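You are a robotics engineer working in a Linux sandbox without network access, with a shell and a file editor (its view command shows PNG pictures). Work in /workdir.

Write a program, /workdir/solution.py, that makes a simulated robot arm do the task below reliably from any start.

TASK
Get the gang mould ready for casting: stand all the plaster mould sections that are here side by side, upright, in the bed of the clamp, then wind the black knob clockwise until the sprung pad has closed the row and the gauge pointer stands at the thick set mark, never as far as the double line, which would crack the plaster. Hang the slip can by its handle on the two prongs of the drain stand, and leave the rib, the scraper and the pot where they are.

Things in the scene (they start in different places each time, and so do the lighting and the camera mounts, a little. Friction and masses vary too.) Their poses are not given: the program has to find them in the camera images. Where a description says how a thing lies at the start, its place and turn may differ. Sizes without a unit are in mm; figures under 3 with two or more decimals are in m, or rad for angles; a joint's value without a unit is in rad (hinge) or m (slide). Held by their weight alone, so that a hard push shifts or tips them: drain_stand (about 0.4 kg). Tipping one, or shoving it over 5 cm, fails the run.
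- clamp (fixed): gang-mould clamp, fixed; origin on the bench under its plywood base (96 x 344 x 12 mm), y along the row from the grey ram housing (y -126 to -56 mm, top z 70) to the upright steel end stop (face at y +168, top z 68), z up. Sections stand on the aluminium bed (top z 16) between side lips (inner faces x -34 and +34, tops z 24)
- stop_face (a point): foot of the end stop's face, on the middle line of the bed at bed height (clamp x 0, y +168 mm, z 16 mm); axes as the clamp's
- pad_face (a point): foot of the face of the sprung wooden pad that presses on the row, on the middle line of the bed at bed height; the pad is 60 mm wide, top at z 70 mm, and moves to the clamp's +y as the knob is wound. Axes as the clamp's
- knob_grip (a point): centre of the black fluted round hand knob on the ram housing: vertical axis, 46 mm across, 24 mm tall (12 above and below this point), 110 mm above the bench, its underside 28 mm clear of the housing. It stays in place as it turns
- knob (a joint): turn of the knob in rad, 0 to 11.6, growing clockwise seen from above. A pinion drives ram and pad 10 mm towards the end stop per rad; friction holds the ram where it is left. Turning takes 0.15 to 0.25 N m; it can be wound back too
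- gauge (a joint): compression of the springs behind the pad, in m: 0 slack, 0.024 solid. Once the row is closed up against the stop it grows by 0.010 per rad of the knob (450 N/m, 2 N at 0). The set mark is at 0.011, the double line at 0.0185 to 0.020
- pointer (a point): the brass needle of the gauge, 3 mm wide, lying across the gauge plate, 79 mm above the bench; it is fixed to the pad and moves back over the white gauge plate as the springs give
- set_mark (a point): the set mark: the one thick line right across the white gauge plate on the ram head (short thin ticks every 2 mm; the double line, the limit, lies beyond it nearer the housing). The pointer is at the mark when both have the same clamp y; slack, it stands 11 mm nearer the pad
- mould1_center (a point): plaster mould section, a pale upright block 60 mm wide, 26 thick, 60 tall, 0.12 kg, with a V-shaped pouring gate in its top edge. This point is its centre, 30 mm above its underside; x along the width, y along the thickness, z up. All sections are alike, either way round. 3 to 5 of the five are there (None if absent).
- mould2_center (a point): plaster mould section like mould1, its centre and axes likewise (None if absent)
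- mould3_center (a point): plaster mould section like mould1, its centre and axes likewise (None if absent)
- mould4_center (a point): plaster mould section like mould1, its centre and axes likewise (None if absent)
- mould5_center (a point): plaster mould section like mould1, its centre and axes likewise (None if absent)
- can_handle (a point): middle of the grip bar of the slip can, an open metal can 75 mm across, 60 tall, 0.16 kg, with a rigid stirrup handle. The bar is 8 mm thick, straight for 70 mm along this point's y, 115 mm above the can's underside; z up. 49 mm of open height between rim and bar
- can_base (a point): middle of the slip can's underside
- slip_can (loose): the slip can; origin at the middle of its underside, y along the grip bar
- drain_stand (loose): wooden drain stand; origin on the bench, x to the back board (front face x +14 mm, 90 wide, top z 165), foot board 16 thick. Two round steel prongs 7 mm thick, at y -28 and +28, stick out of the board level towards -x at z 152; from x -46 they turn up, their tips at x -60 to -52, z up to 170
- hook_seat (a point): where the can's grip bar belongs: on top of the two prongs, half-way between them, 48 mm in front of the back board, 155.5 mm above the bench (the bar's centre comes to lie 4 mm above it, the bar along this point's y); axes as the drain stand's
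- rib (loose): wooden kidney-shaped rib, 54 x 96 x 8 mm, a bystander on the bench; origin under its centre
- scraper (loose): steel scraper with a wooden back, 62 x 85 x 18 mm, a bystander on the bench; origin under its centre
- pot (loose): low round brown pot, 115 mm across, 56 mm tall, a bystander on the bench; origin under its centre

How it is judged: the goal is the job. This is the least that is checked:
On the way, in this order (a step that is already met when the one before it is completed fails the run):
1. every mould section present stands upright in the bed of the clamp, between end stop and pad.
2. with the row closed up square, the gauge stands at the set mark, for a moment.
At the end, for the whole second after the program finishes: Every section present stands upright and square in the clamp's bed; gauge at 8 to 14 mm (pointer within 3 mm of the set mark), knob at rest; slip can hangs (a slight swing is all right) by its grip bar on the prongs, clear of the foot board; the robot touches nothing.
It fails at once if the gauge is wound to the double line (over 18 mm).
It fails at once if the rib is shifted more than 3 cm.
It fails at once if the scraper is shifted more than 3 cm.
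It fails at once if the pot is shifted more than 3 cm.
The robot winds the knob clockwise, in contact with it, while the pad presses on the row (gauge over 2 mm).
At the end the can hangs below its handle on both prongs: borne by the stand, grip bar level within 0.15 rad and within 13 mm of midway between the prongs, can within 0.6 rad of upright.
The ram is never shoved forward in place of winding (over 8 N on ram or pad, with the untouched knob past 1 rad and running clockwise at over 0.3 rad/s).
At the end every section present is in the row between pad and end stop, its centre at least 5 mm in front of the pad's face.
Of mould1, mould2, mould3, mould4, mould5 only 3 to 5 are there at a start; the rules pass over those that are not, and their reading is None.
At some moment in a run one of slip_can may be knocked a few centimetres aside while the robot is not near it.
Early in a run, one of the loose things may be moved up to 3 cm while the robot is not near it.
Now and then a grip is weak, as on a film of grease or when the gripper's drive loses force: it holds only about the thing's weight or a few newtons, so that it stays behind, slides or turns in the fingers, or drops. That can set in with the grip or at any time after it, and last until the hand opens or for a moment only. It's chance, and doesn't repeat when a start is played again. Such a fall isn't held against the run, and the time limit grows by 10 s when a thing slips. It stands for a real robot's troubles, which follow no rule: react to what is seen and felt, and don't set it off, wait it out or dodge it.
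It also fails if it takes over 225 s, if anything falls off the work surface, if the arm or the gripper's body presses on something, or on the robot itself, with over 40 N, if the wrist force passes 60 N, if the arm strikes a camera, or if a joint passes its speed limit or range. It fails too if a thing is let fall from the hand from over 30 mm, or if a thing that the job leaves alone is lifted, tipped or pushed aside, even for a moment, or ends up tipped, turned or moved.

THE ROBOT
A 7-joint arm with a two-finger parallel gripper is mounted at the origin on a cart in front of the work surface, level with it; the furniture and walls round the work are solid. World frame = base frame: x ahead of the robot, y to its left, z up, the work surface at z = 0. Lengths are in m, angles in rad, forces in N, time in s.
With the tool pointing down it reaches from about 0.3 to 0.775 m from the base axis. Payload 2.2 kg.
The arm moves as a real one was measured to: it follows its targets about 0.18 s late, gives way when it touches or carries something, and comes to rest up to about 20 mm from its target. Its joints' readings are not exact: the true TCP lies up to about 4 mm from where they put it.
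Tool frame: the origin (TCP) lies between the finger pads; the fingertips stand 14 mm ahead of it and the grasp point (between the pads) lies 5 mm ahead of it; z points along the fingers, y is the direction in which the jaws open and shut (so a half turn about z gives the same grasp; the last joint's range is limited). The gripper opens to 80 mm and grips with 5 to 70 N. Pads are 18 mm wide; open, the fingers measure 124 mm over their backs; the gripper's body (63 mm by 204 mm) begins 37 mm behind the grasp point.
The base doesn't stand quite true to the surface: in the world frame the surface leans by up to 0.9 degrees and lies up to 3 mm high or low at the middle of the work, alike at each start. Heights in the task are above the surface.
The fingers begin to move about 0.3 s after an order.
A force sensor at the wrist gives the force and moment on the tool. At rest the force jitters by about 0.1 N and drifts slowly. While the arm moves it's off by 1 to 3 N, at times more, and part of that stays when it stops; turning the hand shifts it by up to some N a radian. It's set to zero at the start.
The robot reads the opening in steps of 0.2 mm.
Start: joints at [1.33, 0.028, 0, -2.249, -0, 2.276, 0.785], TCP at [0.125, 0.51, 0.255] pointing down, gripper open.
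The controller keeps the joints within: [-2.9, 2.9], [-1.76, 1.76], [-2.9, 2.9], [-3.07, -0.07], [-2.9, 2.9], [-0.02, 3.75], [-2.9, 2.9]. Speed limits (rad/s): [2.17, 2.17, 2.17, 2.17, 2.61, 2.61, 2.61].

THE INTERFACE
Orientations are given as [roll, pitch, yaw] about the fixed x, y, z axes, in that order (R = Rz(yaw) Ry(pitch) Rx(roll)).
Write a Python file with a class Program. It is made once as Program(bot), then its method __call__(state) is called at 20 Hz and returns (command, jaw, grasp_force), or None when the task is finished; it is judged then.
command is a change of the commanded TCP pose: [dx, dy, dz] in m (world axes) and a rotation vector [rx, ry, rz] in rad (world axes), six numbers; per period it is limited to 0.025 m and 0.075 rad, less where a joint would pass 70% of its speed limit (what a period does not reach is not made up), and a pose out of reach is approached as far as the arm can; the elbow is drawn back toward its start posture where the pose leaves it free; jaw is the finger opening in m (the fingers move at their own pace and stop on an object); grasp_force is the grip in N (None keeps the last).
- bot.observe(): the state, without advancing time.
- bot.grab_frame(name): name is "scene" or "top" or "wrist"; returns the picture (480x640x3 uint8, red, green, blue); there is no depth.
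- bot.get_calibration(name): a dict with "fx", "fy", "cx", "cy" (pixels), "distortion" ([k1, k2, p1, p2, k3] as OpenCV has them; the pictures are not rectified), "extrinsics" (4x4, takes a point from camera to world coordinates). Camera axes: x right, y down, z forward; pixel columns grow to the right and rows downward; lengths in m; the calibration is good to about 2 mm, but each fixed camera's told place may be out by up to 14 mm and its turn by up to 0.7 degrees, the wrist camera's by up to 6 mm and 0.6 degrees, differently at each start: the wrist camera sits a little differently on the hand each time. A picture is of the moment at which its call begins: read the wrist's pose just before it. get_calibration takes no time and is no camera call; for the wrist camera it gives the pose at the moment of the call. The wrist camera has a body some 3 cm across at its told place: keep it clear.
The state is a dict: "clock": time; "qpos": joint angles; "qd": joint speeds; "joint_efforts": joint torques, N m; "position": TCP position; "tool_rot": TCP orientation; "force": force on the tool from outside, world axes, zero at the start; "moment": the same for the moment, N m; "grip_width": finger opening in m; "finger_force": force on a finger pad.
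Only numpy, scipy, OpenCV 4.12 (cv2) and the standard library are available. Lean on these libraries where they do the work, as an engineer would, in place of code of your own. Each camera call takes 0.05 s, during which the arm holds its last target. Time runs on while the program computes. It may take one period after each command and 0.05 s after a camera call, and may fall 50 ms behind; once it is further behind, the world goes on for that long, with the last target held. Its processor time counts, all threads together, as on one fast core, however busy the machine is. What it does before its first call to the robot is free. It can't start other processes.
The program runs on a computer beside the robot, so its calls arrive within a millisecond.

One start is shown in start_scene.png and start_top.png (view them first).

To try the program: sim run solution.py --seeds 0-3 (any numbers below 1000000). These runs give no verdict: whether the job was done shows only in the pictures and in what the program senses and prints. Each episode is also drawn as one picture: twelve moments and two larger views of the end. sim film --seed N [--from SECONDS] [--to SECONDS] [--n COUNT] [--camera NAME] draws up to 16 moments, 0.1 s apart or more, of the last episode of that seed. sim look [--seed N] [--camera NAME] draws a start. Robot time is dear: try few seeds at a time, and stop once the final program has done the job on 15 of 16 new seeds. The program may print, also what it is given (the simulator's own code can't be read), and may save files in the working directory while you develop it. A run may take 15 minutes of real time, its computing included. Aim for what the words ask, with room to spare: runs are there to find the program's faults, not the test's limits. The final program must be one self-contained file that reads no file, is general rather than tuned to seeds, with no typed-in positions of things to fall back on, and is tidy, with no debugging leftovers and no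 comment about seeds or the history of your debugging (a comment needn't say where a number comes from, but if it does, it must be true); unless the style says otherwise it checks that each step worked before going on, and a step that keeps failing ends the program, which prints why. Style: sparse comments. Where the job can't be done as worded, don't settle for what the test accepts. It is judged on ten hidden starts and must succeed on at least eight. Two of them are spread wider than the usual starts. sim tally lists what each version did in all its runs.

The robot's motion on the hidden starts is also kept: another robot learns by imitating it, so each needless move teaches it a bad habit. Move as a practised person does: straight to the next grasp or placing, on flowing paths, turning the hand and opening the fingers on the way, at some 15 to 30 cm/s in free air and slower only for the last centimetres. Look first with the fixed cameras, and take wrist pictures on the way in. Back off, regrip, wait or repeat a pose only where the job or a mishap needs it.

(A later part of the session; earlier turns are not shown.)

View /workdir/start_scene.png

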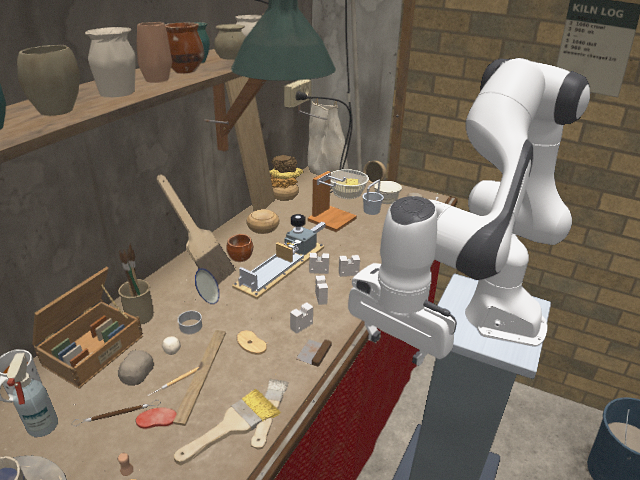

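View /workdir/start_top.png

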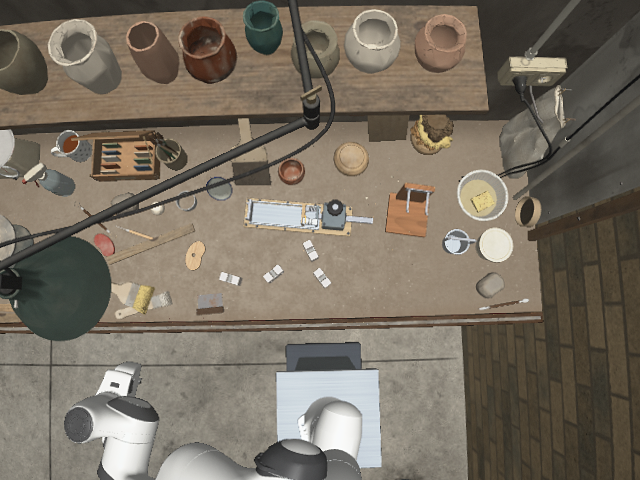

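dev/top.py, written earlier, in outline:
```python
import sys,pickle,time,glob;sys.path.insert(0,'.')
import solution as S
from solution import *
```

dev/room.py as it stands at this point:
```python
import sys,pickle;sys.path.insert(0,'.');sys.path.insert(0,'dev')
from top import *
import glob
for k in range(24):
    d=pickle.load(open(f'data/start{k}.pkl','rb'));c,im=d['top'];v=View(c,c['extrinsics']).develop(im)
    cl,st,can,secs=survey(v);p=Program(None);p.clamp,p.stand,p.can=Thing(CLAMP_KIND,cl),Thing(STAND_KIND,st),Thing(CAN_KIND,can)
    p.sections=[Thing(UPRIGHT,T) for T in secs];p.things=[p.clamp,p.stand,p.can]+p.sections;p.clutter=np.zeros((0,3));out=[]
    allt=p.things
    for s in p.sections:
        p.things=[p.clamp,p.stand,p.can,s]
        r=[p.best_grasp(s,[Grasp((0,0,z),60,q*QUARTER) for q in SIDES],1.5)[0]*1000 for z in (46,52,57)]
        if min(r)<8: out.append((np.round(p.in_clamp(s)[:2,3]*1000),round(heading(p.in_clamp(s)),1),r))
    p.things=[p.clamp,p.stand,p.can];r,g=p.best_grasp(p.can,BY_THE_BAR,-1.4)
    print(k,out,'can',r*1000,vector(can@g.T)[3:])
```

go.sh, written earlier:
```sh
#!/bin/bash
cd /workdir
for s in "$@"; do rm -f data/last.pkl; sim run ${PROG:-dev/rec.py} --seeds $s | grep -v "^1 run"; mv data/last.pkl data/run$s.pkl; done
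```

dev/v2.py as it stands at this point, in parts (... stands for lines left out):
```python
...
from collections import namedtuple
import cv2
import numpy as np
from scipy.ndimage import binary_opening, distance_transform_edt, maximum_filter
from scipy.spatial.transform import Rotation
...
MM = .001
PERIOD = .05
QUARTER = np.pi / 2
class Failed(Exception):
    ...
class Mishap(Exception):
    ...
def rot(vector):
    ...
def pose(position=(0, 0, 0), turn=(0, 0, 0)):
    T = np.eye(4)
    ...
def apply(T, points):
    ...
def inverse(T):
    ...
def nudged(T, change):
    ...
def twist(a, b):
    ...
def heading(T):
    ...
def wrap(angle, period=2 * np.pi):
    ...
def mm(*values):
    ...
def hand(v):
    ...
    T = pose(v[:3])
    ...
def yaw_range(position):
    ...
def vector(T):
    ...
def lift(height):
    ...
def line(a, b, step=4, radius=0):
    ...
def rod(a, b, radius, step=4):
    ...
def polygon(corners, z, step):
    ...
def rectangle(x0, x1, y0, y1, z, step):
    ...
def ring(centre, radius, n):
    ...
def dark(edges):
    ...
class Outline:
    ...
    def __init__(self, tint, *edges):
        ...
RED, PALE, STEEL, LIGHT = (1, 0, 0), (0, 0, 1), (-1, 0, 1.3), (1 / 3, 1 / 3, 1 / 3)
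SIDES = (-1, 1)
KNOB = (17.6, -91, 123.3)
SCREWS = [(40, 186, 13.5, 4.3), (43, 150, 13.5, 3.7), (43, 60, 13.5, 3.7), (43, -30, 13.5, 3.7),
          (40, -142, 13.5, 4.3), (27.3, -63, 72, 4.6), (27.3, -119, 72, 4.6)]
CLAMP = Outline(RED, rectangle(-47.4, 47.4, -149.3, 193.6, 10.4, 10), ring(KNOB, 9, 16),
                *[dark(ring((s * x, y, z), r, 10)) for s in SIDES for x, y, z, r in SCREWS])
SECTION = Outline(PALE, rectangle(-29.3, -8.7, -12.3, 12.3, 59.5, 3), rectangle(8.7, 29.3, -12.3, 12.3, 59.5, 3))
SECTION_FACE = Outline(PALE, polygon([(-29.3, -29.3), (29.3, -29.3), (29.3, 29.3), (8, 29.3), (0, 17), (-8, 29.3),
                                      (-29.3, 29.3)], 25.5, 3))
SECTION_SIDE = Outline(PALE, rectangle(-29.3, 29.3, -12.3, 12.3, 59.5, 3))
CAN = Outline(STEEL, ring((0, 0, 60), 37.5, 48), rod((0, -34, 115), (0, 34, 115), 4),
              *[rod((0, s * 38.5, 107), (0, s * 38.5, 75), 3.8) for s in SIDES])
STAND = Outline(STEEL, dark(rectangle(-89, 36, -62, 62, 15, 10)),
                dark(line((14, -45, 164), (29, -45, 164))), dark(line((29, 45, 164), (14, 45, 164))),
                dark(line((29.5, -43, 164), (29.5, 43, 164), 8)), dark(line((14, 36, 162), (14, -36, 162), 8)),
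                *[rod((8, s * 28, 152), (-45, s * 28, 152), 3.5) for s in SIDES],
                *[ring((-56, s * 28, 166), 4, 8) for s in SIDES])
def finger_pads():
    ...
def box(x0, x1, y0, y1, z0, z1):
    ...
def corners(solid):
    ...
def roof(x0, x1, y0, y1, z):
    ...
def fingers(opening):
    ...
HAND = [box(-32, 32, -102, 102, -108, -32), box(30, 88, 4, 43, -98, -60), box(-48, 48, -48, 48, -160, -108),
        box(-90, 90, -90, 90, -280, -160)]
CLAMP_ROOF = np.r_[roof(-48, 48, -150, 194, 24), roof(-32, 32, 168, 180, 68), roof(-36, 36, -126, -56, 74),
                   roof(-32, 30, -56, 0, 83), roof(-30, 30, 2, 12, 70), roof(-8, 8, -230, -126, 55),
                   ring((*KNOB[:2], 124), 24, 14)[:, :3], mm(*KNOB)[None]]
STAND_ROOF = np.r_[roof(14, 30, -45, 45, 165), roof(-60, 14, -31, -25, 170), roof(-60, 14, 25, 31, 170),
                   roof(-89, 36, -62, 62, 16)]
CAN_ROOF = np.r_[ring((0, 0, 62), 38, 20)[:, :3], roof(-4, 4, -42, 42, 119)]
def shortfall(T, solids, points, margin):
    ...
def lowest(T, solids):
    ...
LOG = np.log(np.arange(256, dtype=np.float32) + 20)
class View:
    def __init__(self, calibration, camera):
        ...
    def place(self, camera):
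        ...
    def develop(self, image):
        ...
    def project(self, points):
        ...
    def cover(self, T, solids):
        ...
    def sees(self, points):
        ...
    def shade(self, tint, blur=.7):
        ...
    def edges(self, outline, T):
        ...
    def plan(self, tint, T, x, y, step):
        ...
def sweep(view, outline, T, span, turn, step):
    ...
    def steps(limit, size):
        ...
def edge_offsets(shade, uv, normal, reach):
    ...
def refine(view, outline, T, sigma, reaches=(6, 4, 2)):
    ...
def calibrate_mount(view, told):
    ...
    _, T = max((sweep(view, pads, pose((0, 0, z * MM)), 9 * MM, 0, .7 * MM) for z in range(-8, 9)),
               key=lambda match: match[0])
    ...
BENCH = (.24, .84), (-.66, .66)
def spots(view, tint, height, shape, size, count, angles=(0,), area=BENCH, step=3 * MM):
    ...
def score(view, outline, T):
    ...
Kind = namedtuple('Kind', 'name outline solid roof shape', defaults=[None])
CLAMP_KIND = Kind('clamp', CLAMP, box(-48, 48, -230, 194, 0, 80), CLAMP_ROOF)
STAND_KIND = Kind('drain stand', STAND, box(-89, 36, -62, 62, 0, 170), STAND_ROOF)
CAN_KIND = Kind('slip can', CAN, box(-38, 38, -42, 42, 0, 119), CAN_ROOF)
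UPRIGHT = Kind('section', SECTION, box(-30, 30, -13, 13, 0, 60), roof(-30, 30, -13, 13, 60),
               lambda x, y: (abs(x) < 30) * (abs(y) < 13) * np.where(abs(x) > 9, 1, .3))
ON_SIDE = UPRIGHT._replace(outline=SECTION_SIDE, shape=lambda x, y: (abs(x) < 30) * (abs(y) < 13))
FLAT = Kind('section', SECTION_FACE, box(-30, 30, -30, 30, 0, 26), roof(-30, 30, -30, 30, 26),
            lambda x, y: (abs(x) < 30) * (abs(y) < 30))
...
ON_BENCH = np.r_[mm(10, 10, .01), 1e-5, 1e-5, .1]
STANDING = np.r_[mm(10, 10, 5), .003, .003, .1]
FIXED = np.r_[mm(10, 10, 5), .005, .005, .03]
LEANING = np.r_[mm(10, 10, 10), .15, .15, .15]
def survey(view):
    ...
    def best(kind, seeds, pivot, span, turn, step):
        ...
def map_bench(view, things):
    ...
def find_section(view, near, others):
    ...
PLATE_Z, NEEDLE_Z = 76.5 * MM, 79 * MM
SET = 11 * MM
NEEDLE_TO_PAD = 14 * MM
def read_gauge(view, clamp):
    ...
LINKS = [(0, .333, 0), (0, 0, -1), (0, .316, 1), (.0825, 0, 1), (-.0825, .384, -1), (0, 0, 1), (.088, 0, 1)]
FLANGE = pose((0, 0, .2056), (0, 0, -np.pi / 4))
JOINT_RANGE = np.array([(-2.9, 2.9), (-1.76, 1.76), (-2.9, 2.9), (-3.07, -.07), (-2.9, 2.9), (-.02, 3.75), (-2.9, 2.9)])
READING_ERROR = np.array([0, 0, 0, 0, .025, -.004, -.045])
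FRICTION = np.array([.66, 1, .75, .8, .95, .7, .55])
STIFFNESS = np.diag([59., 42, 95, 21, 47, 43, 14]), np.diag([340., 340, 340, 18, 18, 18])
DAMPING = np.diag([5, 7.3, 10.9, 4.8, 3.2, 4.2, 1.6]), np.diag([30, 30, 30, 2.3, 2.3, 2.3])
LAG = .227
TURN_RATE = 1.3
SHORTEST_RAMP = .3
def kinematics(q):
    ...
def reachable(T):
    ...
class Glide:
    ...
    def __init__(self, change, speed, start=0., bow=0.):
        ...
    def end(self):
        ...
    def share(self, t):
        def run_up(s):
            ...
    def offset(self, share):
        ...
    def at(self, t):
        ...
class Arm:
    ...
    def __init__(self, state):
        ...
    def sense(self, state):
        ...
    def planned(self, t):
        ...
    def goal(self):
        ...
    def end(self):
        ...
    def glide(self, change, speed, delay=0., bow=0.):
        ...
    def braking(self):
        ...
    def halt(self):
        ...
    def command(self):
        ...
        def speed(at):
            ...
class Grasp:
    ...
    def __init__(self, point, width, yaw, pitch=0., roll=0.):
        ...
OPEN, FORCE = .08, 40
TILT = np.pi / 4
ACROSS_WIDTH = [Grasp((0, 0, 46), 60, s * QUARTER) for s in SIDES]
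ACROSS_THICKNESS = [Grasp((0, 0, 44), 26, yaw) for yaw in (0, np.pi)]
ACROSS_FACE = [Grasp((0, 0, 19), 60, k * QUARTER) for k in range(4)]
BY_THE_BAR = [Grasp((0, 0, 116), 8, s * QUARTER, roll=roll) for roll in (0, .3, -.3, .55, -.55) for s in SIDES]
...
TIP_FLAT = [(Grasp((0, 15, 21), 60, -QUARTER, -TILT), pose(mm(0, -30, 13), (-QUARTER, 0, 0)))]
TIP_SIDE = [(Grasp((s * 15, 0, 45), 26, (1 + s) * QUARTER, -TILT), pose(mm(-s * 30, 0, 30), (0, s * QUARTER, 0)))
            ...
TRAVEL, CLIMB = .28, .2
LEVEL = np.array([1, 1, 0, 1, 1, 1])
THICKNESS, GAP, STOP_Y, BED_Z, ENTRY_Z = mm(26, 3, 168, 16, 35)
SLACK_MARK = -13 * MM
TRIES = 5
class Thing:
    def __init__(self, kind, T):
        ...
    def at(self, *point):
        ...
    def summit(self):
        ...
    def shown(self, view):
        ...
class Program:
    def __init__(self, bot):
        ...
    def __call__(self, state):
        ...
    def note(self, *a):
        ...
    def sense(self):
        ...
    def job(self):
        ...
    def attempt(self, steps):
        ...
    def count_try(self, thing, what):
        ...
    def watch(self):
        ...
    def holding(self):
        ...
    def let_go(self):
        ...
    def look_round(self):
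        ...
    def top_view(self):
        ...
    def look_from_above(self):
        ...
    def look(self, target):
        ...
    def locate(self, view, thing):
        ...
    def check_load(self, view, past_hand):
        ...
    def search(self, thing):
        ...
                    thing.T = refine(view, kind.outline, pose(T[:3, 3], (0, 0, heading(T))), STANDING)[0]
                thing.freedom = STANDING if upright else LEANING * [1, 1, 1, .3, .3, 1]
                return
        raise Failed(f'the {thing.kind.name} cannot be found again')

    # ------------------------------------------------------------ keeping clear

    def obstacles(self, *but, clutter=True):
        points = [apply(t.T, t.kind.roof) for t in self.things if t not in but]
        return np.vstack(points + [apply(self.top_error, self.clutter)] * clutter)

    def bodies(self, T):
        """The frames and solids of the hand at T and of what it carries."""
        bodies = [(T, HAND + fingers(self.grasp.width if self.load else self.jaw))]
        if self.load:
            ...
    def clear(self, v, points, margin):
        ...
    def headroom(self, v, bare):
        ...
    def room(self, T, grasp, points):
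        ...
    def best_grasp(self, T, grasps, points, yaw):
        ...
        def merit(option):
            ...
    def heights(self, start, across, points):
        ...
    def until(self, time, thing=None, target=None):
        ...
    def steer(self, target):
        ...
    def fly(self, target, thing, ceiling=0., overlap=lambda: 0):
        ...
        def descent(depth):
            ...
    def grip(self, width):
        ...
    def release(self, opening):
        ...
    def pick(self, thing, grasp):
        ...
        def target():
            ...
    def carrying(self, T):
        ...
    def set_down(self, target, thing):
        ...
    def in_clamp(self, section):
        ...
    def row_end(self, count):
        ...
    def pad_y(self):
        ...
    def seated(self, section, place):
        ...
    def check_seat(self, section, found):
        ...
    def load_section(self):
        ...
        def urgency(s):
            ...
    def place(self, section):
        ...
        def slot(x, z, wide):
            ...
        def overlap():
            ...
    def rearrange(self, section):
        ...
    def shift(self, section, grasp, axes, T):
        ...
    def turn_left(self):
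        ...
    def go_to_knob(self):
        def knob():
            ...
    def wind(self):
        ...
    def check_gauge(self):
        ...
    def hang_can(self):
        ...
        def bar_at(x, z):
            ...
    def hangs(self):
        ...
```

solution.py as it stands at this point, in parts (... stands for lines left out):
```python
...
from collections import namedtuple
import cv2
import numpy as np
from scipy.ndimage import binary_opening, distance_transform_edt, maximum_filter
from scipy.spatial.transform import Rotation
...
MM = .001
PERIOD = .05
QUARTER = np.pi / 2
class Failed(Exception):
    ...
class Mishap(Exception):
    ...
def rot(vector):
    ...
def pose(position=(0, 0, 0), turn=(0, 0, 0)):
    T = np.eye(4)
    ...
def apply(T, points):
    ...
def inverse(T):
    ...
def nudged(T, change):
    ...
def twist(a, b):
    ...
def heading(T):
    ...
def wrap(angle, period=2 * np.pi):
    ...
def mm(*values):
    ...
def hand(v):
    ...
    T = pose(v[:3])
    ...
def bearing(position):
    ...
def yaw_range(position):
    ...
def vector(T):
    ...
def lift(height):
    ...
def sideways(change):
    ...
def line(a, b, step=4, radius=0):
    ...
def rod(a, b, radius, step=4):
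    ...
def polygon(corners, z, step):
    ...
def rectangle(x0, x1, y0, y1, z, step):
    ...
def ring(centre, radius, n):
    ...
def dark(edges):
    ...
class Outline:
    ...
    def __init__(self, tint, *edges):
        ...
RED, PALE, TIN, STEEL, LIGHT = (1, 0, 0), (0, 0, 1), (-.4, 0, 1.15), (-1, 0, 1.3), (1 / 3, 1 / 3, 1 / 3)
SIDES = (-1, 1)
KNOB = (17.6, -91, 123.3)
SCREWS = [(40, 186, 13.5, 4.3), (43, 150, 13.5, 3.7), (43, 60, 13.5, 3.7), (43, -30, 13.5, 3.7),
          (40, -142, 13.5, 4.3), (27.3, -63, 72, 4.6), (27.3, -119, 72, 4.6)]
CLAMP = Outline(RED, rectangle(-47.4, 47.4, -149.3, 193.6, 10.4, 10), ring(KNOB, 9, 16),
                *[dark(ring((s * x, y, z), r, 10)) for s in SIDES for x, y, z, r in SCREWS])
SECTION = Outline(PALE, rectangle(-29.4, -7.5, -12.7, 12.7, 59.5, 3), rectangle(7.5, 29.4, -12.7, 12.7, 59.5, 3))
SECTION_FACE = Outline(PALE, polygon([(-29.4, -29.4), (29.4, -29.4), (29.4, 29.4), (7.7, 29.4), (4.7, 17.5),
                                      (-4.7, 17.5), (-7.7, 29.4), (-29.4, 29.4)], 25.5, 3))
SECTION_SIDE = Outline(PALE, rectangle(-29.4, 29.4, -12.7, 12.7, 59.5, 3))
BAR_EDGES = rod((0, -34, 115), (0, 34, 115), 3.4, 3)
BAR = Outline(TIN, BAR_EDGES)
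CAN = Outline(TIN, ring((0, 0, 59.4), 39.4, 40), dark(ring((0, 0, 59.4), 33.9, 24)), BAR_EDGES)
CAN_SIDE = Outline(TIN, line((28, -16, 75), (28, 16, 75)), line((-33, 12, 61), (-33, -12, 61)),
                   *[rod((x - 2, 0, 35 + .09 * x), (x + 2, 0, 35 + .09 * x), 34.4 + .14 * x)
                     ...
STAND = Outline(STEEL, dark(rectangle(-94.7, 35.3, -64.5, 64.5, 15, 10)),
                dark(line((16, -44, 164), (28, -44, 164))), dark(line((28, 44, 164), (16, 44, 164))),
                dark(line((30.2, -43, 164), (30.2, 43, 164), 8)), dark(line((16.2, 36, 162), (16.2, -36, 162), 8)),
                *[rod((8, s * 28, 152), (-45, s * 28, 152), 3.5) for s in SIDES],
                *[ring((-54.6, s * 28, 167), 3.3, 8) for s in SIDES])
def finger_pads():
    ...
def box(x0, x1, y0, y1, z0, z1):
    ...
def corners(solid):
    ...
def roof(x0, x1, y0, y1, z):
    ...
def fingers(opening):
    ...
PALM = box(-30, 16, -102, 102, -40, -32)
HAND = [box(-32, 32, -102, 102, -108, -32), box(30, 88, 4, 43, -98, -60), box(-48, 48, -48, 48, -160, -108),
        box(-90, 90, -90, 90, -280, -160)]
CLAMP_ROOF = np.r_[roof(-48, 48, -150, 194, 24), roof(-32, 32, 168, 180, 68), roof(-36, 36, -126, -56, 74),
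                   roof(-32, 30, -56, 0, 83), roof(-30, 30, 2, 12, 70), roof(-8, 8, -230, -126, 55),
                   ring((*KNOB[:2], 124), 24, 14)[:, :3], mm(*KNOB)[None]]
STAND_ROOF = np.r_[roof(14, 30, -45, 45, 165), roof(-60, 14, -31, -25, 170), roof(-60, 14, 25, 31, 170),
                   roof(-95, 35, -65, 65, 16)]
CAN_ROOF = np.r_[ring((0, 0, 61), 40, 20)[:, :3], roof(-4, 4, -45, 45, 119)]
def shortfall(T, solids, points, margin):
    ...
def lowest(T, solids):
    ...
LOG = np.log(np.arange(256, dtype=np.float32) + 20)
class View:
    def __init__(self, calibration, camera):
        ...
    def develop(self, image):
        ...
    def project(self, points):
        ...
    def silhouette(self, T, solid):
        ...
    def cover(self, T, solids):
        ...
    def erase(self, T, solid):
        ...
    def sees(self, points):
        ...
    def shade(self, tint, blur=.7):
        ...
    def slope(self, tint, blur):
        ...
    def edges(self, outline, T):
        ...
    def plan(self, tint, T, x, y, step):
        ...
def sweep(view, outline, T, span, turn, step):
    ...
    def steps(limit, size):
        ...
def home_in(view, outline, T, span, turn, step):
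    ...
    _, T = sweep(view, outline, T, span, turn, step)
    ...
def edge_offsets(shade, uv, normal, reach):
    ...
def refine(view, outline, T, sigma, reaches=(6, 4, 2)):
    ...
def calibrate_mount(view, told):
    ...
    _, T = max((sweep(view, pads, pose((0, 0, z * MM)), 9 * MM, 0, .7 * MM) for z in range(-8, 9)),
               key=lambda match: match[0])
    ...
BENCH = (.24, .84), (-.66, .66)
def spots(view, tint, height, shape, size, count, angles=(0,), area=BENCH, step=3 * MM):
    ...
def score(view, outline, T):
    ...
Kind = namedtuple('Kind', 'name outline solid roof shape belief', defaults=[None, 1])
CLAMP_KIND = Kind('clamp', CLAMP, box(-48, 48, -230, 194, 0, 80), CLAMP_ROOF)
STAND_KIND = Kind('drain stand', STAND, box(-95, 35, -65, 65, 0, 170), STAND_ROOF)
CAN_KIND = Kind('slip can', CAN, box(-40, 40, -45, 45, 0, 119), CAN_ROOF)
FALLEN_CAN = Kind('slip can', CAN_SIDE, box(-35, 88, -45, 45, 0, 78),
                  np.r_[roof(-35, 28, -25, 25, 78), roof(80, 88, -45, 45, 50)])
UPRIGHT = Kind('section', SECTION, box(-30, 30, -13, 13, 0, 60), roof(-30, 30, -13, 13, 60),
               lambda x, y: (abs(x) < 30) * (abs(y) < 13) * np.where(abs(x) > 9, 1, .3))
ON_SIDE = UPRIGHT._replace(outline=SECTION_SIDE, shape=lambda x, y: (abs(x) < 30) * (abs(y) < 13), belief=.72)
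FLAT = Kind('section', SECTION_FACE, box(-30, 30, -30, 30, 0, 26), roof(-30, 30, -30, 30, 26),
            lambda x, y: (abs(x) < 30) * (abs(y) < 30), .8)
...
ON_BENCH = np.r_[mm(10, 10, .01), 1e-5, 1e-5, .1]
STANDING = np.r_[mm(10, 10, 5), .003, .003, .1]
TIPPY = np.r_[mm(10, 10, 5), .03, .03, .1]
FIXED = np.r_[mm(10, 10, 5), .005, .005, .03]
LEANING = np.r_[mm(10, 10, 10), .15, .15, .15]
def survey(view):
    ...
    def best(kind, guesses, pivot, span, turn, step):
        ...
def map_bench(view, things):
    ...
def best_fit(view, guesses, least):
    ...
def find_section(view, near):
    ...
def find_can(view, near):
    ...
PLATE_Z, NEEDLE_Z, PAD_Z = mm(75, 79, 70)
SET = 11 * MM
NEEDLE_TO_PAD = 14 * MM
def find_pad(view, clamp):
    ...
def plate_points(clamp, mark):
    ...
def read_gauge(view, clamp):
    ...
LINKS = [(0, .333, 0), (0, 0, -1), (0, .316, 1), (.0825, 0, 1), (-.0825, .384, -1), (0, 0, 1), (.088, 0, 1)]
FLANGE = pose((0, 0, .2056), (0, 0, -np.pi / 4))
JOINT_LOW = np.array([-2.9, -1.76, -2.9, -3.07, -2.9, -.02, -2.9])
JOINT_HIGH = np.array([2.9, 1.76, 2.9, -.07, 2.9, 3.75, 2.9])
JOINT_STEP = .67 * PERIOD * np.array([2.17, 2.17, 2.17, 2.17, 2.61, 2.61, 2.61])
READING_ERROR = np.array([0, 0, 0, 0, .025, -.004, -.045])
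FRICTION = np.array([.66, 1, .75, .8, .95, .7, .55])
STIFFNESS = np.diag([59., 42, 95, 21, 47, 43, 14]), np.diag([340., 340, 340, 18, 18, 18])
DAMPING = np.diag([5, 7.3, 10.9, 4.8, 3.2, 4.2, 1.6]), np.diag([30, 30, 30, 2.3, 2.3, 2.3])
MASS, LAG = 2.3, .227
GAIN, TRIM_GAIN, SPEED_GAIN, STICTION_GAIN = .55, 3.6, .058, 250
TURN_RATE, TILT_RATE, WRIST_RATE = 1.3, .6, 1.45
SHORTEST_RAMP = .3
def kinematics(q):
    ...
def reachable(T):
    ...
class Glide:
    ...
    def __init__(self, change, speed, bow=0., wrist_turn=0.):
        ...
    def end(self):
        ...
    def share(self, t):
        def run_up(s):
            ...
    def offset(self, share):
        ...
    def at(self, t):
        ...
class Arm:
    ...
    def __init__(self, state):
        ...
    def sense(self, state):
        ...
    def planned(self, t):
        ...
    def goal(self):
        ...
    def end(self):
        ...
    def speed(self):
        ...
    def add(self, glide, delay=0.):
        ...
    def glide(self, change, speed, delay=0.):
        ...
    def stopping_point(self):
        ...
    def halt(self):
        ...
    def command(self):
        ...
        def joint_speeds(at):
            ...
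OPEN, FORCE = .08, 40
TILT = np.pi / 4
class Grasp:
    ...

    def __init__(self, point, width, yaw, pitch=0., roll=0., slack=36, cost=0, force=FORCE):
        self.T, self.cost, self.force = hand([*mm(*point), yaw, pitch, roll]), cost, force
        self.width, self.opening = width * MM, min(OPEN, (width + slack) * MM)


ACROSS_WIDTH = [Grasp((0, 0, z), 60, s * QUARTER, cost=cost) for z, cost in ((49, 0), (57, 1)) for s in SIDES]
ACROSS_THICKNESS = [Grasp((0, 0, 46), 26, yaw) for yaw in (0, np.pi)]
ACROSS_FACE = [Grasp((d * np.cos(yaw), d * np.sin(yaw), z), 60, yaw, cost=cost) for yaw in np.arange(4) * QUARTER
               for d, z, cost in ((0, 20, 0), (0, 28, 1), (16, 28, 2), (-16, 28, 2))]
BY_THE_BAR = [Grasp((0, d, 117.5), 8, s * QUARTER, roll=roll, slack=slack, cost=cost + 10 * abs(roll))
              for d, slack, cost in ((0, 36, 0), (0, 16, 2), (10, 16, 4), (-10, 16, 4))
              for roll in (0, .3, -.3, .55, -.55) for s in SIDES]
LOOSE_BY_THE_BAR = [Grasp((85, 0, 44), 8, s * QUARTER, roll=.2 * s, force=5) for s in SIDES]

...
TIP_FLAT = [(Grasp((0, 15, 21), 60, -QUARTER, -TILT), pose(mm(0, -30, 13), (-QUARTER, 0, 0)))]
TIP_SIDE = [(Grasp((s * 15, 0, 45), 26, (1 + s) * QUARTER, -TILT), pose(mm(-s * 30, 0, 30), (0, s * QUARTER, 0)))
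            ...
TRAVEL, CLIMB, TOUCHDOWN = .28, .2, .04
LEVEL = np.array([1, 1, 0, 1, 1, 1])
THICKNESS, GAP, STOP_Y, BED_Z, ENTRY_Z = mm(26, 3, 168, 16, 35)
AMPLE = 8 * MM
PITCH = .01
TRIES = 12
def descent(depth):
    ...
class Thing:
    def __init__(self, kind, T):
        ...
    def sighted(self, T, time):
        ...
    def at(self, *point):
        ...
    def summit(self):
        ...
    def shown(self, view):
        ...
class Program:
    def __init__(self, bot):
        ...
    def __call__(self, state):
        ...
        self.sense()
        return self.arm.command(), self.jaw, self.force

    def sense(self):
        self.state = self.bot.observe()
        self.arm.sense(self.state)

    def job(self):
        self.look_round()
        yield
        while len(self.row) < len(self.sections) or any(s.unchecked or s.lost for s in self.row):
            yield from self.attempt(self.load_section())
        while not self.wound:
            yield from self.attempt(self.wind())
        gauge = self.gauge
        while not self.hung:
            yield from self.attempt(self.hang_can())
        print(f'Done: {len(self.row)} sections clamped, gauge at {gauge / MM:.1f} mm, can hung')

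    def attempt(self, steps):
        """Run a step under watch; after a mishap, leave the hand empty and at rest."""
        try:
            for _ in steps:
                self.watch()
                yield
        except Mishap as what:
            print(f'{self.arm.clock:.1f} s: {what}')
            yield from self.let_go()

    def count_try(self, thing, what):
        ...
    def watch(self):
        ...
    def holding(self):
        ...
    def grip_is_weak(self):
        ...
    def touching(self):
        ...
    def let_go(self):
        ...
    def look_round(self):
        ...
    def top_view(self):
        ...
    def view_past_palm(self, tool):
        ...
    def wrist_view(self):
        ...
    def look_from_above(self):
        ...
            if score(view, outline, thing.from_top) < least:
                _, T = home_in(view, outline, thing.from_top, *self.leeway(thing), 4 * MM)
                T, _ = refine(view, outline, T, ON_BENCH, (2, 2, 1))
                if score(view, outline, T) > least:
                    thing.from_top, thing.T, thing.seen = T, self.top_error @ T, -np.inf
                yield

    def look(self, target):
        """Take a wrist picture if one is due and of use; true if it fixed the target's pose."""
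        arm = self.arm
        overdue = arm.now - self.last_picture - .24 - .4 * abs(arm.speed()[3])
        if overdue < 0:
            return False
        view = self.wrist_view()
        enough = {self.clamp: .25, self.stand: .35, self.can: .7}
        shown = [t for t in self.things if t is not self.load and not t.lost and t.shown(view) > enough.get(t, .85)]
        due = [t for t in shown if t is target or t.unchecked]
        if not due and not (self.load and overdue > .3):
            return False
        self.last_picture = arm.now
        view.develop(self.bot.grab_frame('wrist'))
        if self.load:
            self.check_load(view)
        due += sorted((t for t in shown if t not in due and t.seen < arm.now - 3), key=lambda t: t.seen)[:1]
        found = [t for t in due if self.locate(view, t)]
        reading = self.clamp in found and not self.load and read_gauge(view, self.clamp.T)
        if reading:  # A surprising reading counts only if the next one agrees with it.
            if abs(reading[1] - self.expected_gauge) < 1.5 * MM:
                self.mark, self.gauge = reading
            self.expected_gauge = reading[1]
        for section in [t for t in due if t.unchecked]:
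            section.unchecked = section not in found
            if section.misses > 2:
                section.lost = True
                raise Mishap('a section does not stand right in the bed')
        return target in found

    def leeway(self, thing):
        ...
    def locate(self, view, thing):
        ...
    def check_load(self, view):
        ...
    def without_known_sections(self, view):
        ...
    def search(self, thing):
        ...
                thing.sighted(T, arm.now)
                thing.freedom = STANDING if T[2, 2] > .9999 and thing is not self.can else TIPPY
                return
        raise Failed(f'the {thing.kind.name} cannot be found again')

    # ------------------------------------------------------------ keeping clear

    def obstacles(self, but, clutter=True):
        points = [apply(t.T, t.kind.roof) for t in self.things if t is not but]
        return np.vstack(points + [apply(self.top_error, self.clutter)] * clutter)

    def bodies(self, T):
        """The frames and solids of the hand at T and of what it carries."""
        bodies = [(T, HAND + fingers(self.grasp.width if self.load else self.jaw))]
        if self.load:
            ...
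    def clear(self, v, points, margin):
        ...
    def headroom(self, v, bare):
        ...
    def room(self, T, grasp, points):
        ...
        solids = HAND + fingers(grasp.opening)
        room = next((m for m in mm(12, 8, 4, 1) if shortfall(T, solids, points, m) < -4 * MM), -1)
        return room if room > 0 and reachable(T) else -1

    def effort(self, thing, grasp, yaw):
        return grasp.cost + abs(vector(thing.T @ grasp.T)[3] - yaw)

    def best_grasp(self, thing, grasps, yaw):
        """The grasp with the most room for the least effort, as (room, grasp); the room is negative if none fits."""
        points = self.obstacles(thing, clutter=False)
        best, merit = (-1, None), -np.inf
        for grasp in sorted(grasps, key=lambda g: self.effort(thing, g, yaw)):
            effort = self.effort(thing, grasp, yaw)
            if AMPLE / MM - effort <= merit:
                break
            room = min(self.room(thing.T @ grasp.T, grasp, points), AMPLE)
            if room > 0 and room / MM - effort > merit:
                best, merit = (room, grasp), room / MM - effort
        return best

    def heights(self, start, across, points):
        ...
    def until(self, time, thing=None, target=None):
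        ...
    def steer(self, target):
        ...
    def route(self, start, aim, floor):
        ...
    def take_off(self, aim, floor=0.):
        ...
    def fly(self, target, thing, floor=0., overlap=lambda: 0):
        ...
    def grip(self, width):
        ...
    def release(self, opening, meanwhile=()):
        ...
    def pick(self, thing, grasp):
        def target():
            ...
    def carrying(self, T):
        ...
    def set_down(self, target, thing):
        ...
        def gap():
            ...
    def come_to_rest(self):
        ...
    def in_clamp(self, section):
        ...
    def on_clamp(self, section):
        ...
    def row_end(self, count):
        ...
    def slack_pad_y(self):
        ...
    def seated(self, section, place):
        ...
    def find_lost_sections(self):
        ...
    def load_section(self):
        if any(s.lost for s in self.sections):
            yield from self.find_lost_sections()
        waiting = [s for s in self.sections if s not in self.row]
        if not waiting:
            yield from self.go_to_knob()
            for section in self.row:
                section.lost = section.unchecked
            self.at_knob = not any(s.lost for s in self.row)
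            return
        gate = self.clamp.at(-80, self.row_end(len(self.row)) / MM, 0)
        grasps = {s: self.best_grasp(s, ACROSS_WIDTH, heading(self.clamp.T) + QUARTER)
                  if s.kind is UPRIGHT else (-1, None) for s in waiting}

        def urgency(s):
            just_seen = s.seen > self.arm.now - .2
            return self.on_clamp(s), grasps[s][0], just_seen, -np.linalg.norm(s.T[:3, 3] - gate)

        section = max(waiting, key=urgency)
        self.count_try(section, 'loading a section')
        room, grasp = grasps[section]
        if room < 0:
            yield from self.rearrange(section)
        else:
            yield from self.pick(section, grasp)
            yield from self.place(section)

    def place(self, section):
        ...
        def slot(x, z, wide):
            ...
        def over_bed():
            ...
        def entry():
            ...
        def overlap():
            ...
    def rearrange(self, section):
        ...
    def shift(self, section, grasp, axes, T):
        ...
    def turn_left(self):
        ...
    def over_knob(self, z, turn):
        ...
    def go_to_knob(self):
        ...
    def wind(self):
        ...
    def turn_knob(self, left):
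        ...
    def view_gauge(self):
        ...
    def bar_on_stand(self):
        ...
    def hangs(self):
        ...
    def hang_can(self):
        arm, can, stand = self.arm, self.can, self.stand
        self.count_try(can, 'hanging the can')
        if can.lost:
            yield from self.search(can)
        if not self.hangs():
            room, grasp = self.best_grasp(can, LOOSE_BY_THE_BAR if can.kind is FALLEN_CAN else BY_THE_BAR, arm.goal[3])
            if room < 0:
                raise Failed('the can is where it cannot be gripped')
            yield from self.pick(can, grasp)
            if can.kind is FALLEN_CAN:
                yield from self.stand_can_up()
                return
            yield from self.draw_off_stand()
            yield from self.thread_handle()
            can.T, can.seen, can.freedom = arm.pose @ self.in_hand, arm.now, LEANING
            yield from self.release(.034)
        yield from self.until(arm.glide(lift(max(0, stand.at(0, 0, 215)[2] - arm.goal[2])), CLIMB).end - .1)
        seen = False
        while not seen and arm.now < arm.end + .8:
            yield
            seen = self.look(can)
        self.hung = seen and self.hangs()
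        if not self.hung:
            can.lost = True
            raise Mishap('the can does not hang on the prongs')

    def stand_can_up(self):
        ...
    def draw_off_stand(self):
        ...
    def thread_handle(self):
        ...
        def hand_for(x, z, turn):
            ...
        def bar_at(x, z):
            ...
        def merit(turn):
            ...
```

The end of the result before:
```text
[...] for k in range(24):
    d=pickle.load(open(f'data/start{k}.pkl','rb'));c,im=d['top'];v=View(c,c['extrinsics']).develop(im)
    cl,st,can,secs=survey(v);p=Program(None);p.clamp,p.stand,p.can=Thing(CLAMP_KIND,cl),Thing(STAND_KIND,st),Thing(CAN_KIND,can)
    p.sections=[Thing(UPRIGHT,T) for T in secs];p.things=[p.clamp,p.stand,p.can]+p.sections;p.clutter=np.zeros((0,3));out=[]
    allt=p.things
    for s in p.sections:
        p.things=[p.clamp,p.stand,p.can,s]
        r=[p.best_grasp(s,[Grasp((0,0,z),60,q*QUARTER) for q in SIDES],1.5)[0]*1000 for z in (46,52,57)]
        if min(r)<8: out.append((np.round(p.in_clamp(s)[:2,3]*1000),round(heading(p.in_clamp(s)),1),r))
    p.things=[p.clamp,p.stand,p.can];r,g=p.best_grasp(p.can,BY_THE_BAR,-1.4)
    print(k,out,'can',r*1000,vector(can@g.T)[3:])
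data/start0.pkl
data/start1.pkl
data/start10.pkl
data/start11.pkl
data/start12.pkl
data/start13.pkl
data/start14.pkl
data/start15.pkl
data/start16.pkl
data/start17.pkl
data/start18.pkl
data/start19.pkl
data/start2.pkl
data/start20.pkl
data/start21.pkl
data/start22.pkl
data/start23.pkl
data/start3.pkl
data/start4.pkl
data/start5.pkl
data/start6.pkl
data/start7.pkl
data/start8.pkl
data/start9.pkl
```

```bash
cd /workdir && cat > dev/r6.py <<'E'
import sys,pickle;sys.path.insert(0,'.');sys.path.insert(0,'dev')
from top import *
k=6
d=pickle.load(open(f'data/start{k}.pkl','rb'));c,im=d['top'];v=View(c,c['extrinsics']).develop(im)
cl,st,can,secs=survey(v);p=Program(None);p.clamp,p.stand,p.can=Thing(CLAMP_KIND,cl),Thing(STAND_KIND,st),Thing(CAN_KIND,can)
p.sections=[Thing(UPRIGHT,T) for T in secs];p.things=[p.clamp,p.stand,p.can]+p.sections;p.clutter,p.free=map_bench(v,p.things)
print('can',can[:3,3],heading(can),'stand',st[:3,3])
for s in p.sections:
    pts=p.obstacles(s,False)
    print(s.T[:3,3],heading(s.T),[(round(p.room(s.T@g.T,g,pts)*1000),reachable(s.T@g.T)) for g in ACROSS_WIDTH+ACROSS_THICKNESS])
cv2.imwrite('dev/m.png',cv2.resize(im[200:340,330:520,::-1],None,fx=5,fy=5))
E
python3 dev/r6.py; python3 dev/room.py;python3 dev/show.py 6 notes 0 40 moved
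```

View /workdir/dev/m.png

```text
can [ 0.4 -0.4  0. ] -0.2928908412906089 stand [ 0.6 -0.3  0. ]
[ 0.4 -0.2  0. ] 1.2637722726678449 [(12, np.True_), (12, np.True_), (12, np.True_), (12, np.True_), (12, np.True_), (12, np.True_)]
[0.5 0.1 0. ] 1.8488387570138782 [(12, np.True_), (12, np.True_), (12, np.True_), (12, np.True_), (-1000, np.True_), (-1000, np.True_)]
[0.4 0.2 0. ] 1.080699407789808 [(12, np.True_), (12, np.True_), (12, np.True_), (12, np.True_), (12, np.True_), (-1000, np.False_)]
[ 0.5 -0.2  0. ] 0.5974416970428197 [(12, np.True_), (12, np.True_), (12, np.True_), (12, np.True_), (12, np.True_), (-1000, np.False_)]
[ 0.5  0.3 -0. ] 2.9069602127657768 [(12, np.True_), (-1000, np.False_), (12, np.True_), (-1000, np.False_), (12, np.True_), (12, np.True_)]
0 [(array([-106.,  -90.]), np.float64(2.3), [-1000, 8.0, 8.0])] can 8.0 [-1.8 -0.  -0. ]
1 [] can 8.0 [-1.4  0.  -0. ]
2 [] can 8.0 [-1.1 -0.  -0. ]
3 [] can 8.0 [-2.  -0.   0.3]
4 [] can 8.0 [-0.6 -0.   0. ]
5 [] can 8.0 [-2.7 -0.   0. ]
6 [] can 8.0 [-1.9 -0.  -0. ]
7 [] can 8.0 [-1.9 -0.  -0. ]
8 [] can 8.0 [-0.8 -0.   0. ]
9 [] can 8.0 [-1.3 -0.   0. ]
10 [(array([-125.,  -49.]), np.float64(2.8), [-1000, -1000, 8.0])] can 8.0 [ 0. -0.  0.]
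11 [(array([-185., -356.]), np.float64(1.6), [-1000, -1000, -1000])] can 8.0 [-2.5 -0.   0. ]
12 [] can 8.0 [ 0.4  0.  -0. ]
13 [] can 8.0 [ 0.5  0.  -0. ]
14 [] can 8.0 [-2.4 -0.   0. ]
15 [] can 8.0 [-1.2 -0.   0. ]
16 [] can 8.0 [-1.6 -0.  -0. ]
17 [] can 8.0 [-0.7 -0.   0. ]
18 [] can 8.0 [-0.6  0.   0. ]
19 [(array([-100., -102.]), np.float64(1.2), [np.float64(1.0), np.float64(1.0), 8.0])] can 8.0 [-0.7 -0.   0. ]
20 [(array([-156., -255.]), np.float64(0.2), [-1000, -1000, -1000]), (array([-117.,  -35.]), np.float64(2.1), [np.float64(1.0), 8.0, 8.0])] can 8.0 [-2.2 -0.   0. ]
21 [] can 8.0 [ 0.3  0.  -0. ]
22 [] can 8.0 [-1.9 -0.   0. ]
23 [(array([-115., -122.]), np.float64(0.6), [np.float64(1.0), np.float64(1.0), np.float64(4.0)])] can 8.0 [ 0.4 -0.  -0. ]
7.34 moved can [ 403.2 -313.3    0. ] [  -0.     0.  -212.5] 0.75 tcp [568.1 228.7  64.9] 
7.44 moved s4 [471.4 342.4  -0. ] [  -0.     0.  2998.8] 0.47 tcp [568.7 228.8  65. ]
```

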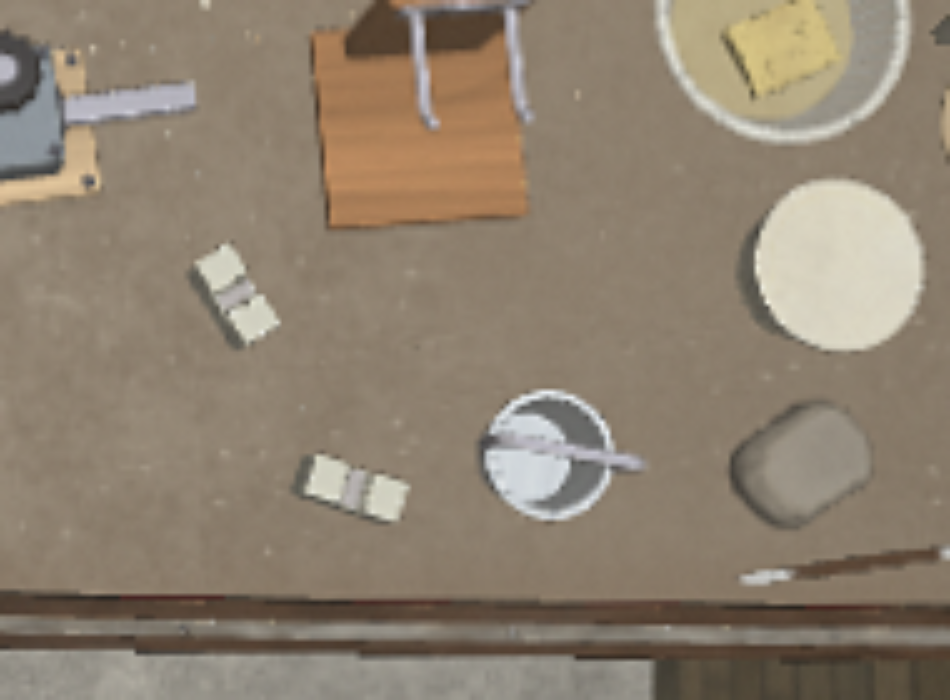

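```bash
cd /workdir && python3 - <<'E'
exec(open('dev/ed.py').read())
rep("""ACROSS_THICKNESS = [Grasp((0, 0, 46), 26, yaw) for yaw in (0, np.pi)]
""","""ACROSS_THICKNESS = [Grasp((s * d, 0, 48), 26, yaw, s * lean * np.cos(yaw), cost=cost) for yaw in (0, np.pi)
                    for s, d, lean, cost in [(1, 0, 0, 0)] + [(s, 17, a, 3 + 6 * a) for s in SIDES for a in (0, .5)]]
""")
rep("""    def obstacles(self, but, clutter=True):
        points = [apply(t.T, t.kind.roof) for t in self.things if t is not but]
""","""    def obstacles(self, *but, clutter=True):
        points = [apply(t.T, t.kind.roof) for t in self.things if t not in but]
""")
rep("""    def best_grasp(self, thing, grasps, yaw):""","""    def best_grasp(self, thing, grasps, yaw, without=None):""")
rep("""        points = self.obstacles(thing, clutter=False)
        best, merit""","""        points = self.obstacles(thing, without, clutter=False)
        best, merit""")
rep("""        if room < 0:
            yield from self.rearrange(section)
        else:
            yield from self.pick(section, grasp)
            yield from self.place(section)
""","""        if room > 0:
            yield from self.pick(section, grasp)
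            yield from self.place(section)
        elif not self.hung and self.blocked_by_can(section):
            yield from self.hang_can()
        else:
            yield from self.rearrange(section)

    def blocked_by_can(self, section):
        def free(grasps, without=None):
            return self.best_grasp(section, grasps, 0, without)[0] > 0

        if section.kind is UPRIGHT and free(ACROSS_WIDTH, self.can):
            return True
        return not free(ACROSS_FACE if section.kind is FLAT else ACROSS_THICKNESS)
""")
between("    def job(self):","    def attempt(self","""    def job(self):
        self.look_round()
        yield
        while len(self.row) < len(self.sections) or any(s.unchecked or s.lost for s in self.row):
            yield from self.attempt(self.hang_can() if self.can.tries and not self.hung else self.load_section())
        while not self.wound:
            yield from self.attempt(self.wind())
        gauge = self.gauge
        if self.hung and not self.can_seen_from_above():
            self.hung, self.can.lost = False, True
        while not self.hung:
            yield from self.attempt(self.hang_can())
        yield from self.until(self.arm.end)
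        print(f'Done: {len(self.row)} sections clamped, gauge at {gauge / MM:.1f} mm, can hung')

""")
rep("""    def look(self, target):
""","""    def can_seen_from_above(self):
        match, _ = home_in(self.top_view(), CAN, inverse(self.top_error) @ self.can.T, 9 * MM, .1, 3 * MM)
        return match > .35

    def look(self, target):
""")
save()
E
cat > dev/mc.py <<'E'
import sys,pickle;sys.path.insert(0,'.');sys.path.insert(0,'dev')
from top import *
rng=np.random.default_rng(0);res=[]
for k in range(0,24,2):
    d=pickle.load(open(f'data/start{k}.pkl','rb'));c,im=d['top'];v=View(c,c['extrinsics']).develop(im)
    cl,st,can,secs=survey(v);p=Program(None);p.clamp,p.stand,p.can=Thing(CLAMP_KIND,cl),Thing(STAND_KIND,st),Thing(CAN_KIND,can)
    p.clutter=np.zeros((0,3));p.things=[p.clamp,p.stand]
    pts=p.obstacles(None,clutter=False);n=0
    while n<40:
        T=pose((rng.uniform(.33,.68),rng.uniform(-.4,.3),0),(0,0,rng.uniform(0,6.3)));s=Thing(UPRIGHT,T)
        gap=np.linalg.norm(apply(T,UPRIGHT.roof)[:,None,:2]-pts[None,:,:2],axis=2).min()
        if not .012<gap<.06 or np.hypot(*T[:2,3])>.74: continue
        n+=1
        res.append((gap,p.best_grasp(s,ACROSS_WIDTH,0)[0]>0,p.best_grasp(s,[g for g in ACROSS_THICKNESS if not g.cost],0)[0]>0,p.best_grasp(s,ACROSS_THICKNESS,0)[0]>0))
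r=np.array(res)
for a,b in((.012,.025),(.025,.04),(.04,.06)):
    x=r[(r[:,0]>a)&(r[:,0]<b)];print(a,b,len(x),'%.2f %.2f %.2f'%(x[:,1].mean(),np.maximum(x[:,1],x[:,2]).mean(),np.maximum(x[:,1],x[:,3]).mean()))
for g in ACROSS_THICKNESS: print(np.round(g.T[:3,3]*1000),['%.2f'%a for a in -g.T[:3,2]])
E
python3 dev/mc.py; sed -i 's/p.obstacles(s,False)/p.obstacles(s,clutter=False)/' dev/r6.py;  dev/go.sh 6
```

```text
0.012 0.025 133 0.70 0.87 0.95
0.025 0.04 160 0.86 0.96 0.98
0.04 0.06 187 0.98 0.99 1.00
[ 0.  0. 48.] ['-0.00', '0.00', '1.00']
[-17.   0.  48.] ['-0.00', '0.00', '1.00']
[-17.   0.  48.] ['-0.48', '0.00', '0.88']
[17.  0. 48.] ['-0.00', '0.00', '1.00']
[17.  0. 48.] ['0.48', '0.00', '0.88']
[ 0.  0. 48.] ['-0.00', '-0.00', '1.00']
[-17.   0.  48.] ['-0.00', '-0.00', '1.00']
[-17.   0.  48.] ['-0.48', '-0.00', '0.88']
[17.  0. 48.] ['-0.00', '-0.00', '1.00']
[17.  0. 48.] ['0.48', '-0.00', '0.88']
seed 6: ran (53.92 s, 1.57 s of it while the program computed)
  peaks (forces smoothed over 0.04 s; joint_speed as a share of its limit): {'wrist_N': 41.54, 'joint_speed': 0.62}
  printed:
    30.8 s: the slip can is not where it was
    36.0 s: the hand is held up
    38.4 s: the slip can is not where it was
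    40.9 s: the hand is held up
    42.4 s: the hand is held up
    43.2 s: the hand is held up
    45.5 s: the slip can is not where it was
    46.4 s: the hand is held up
    47.2 s: the hand is held up
    48.3 s: the hand is held up
    51.0 s: the hand is held up
    51.8 s: the hand is held up
    Stopped: hanging the can keeps failing
seed 6 drawn, picture: /workdir/pics/film_59_6.png
```

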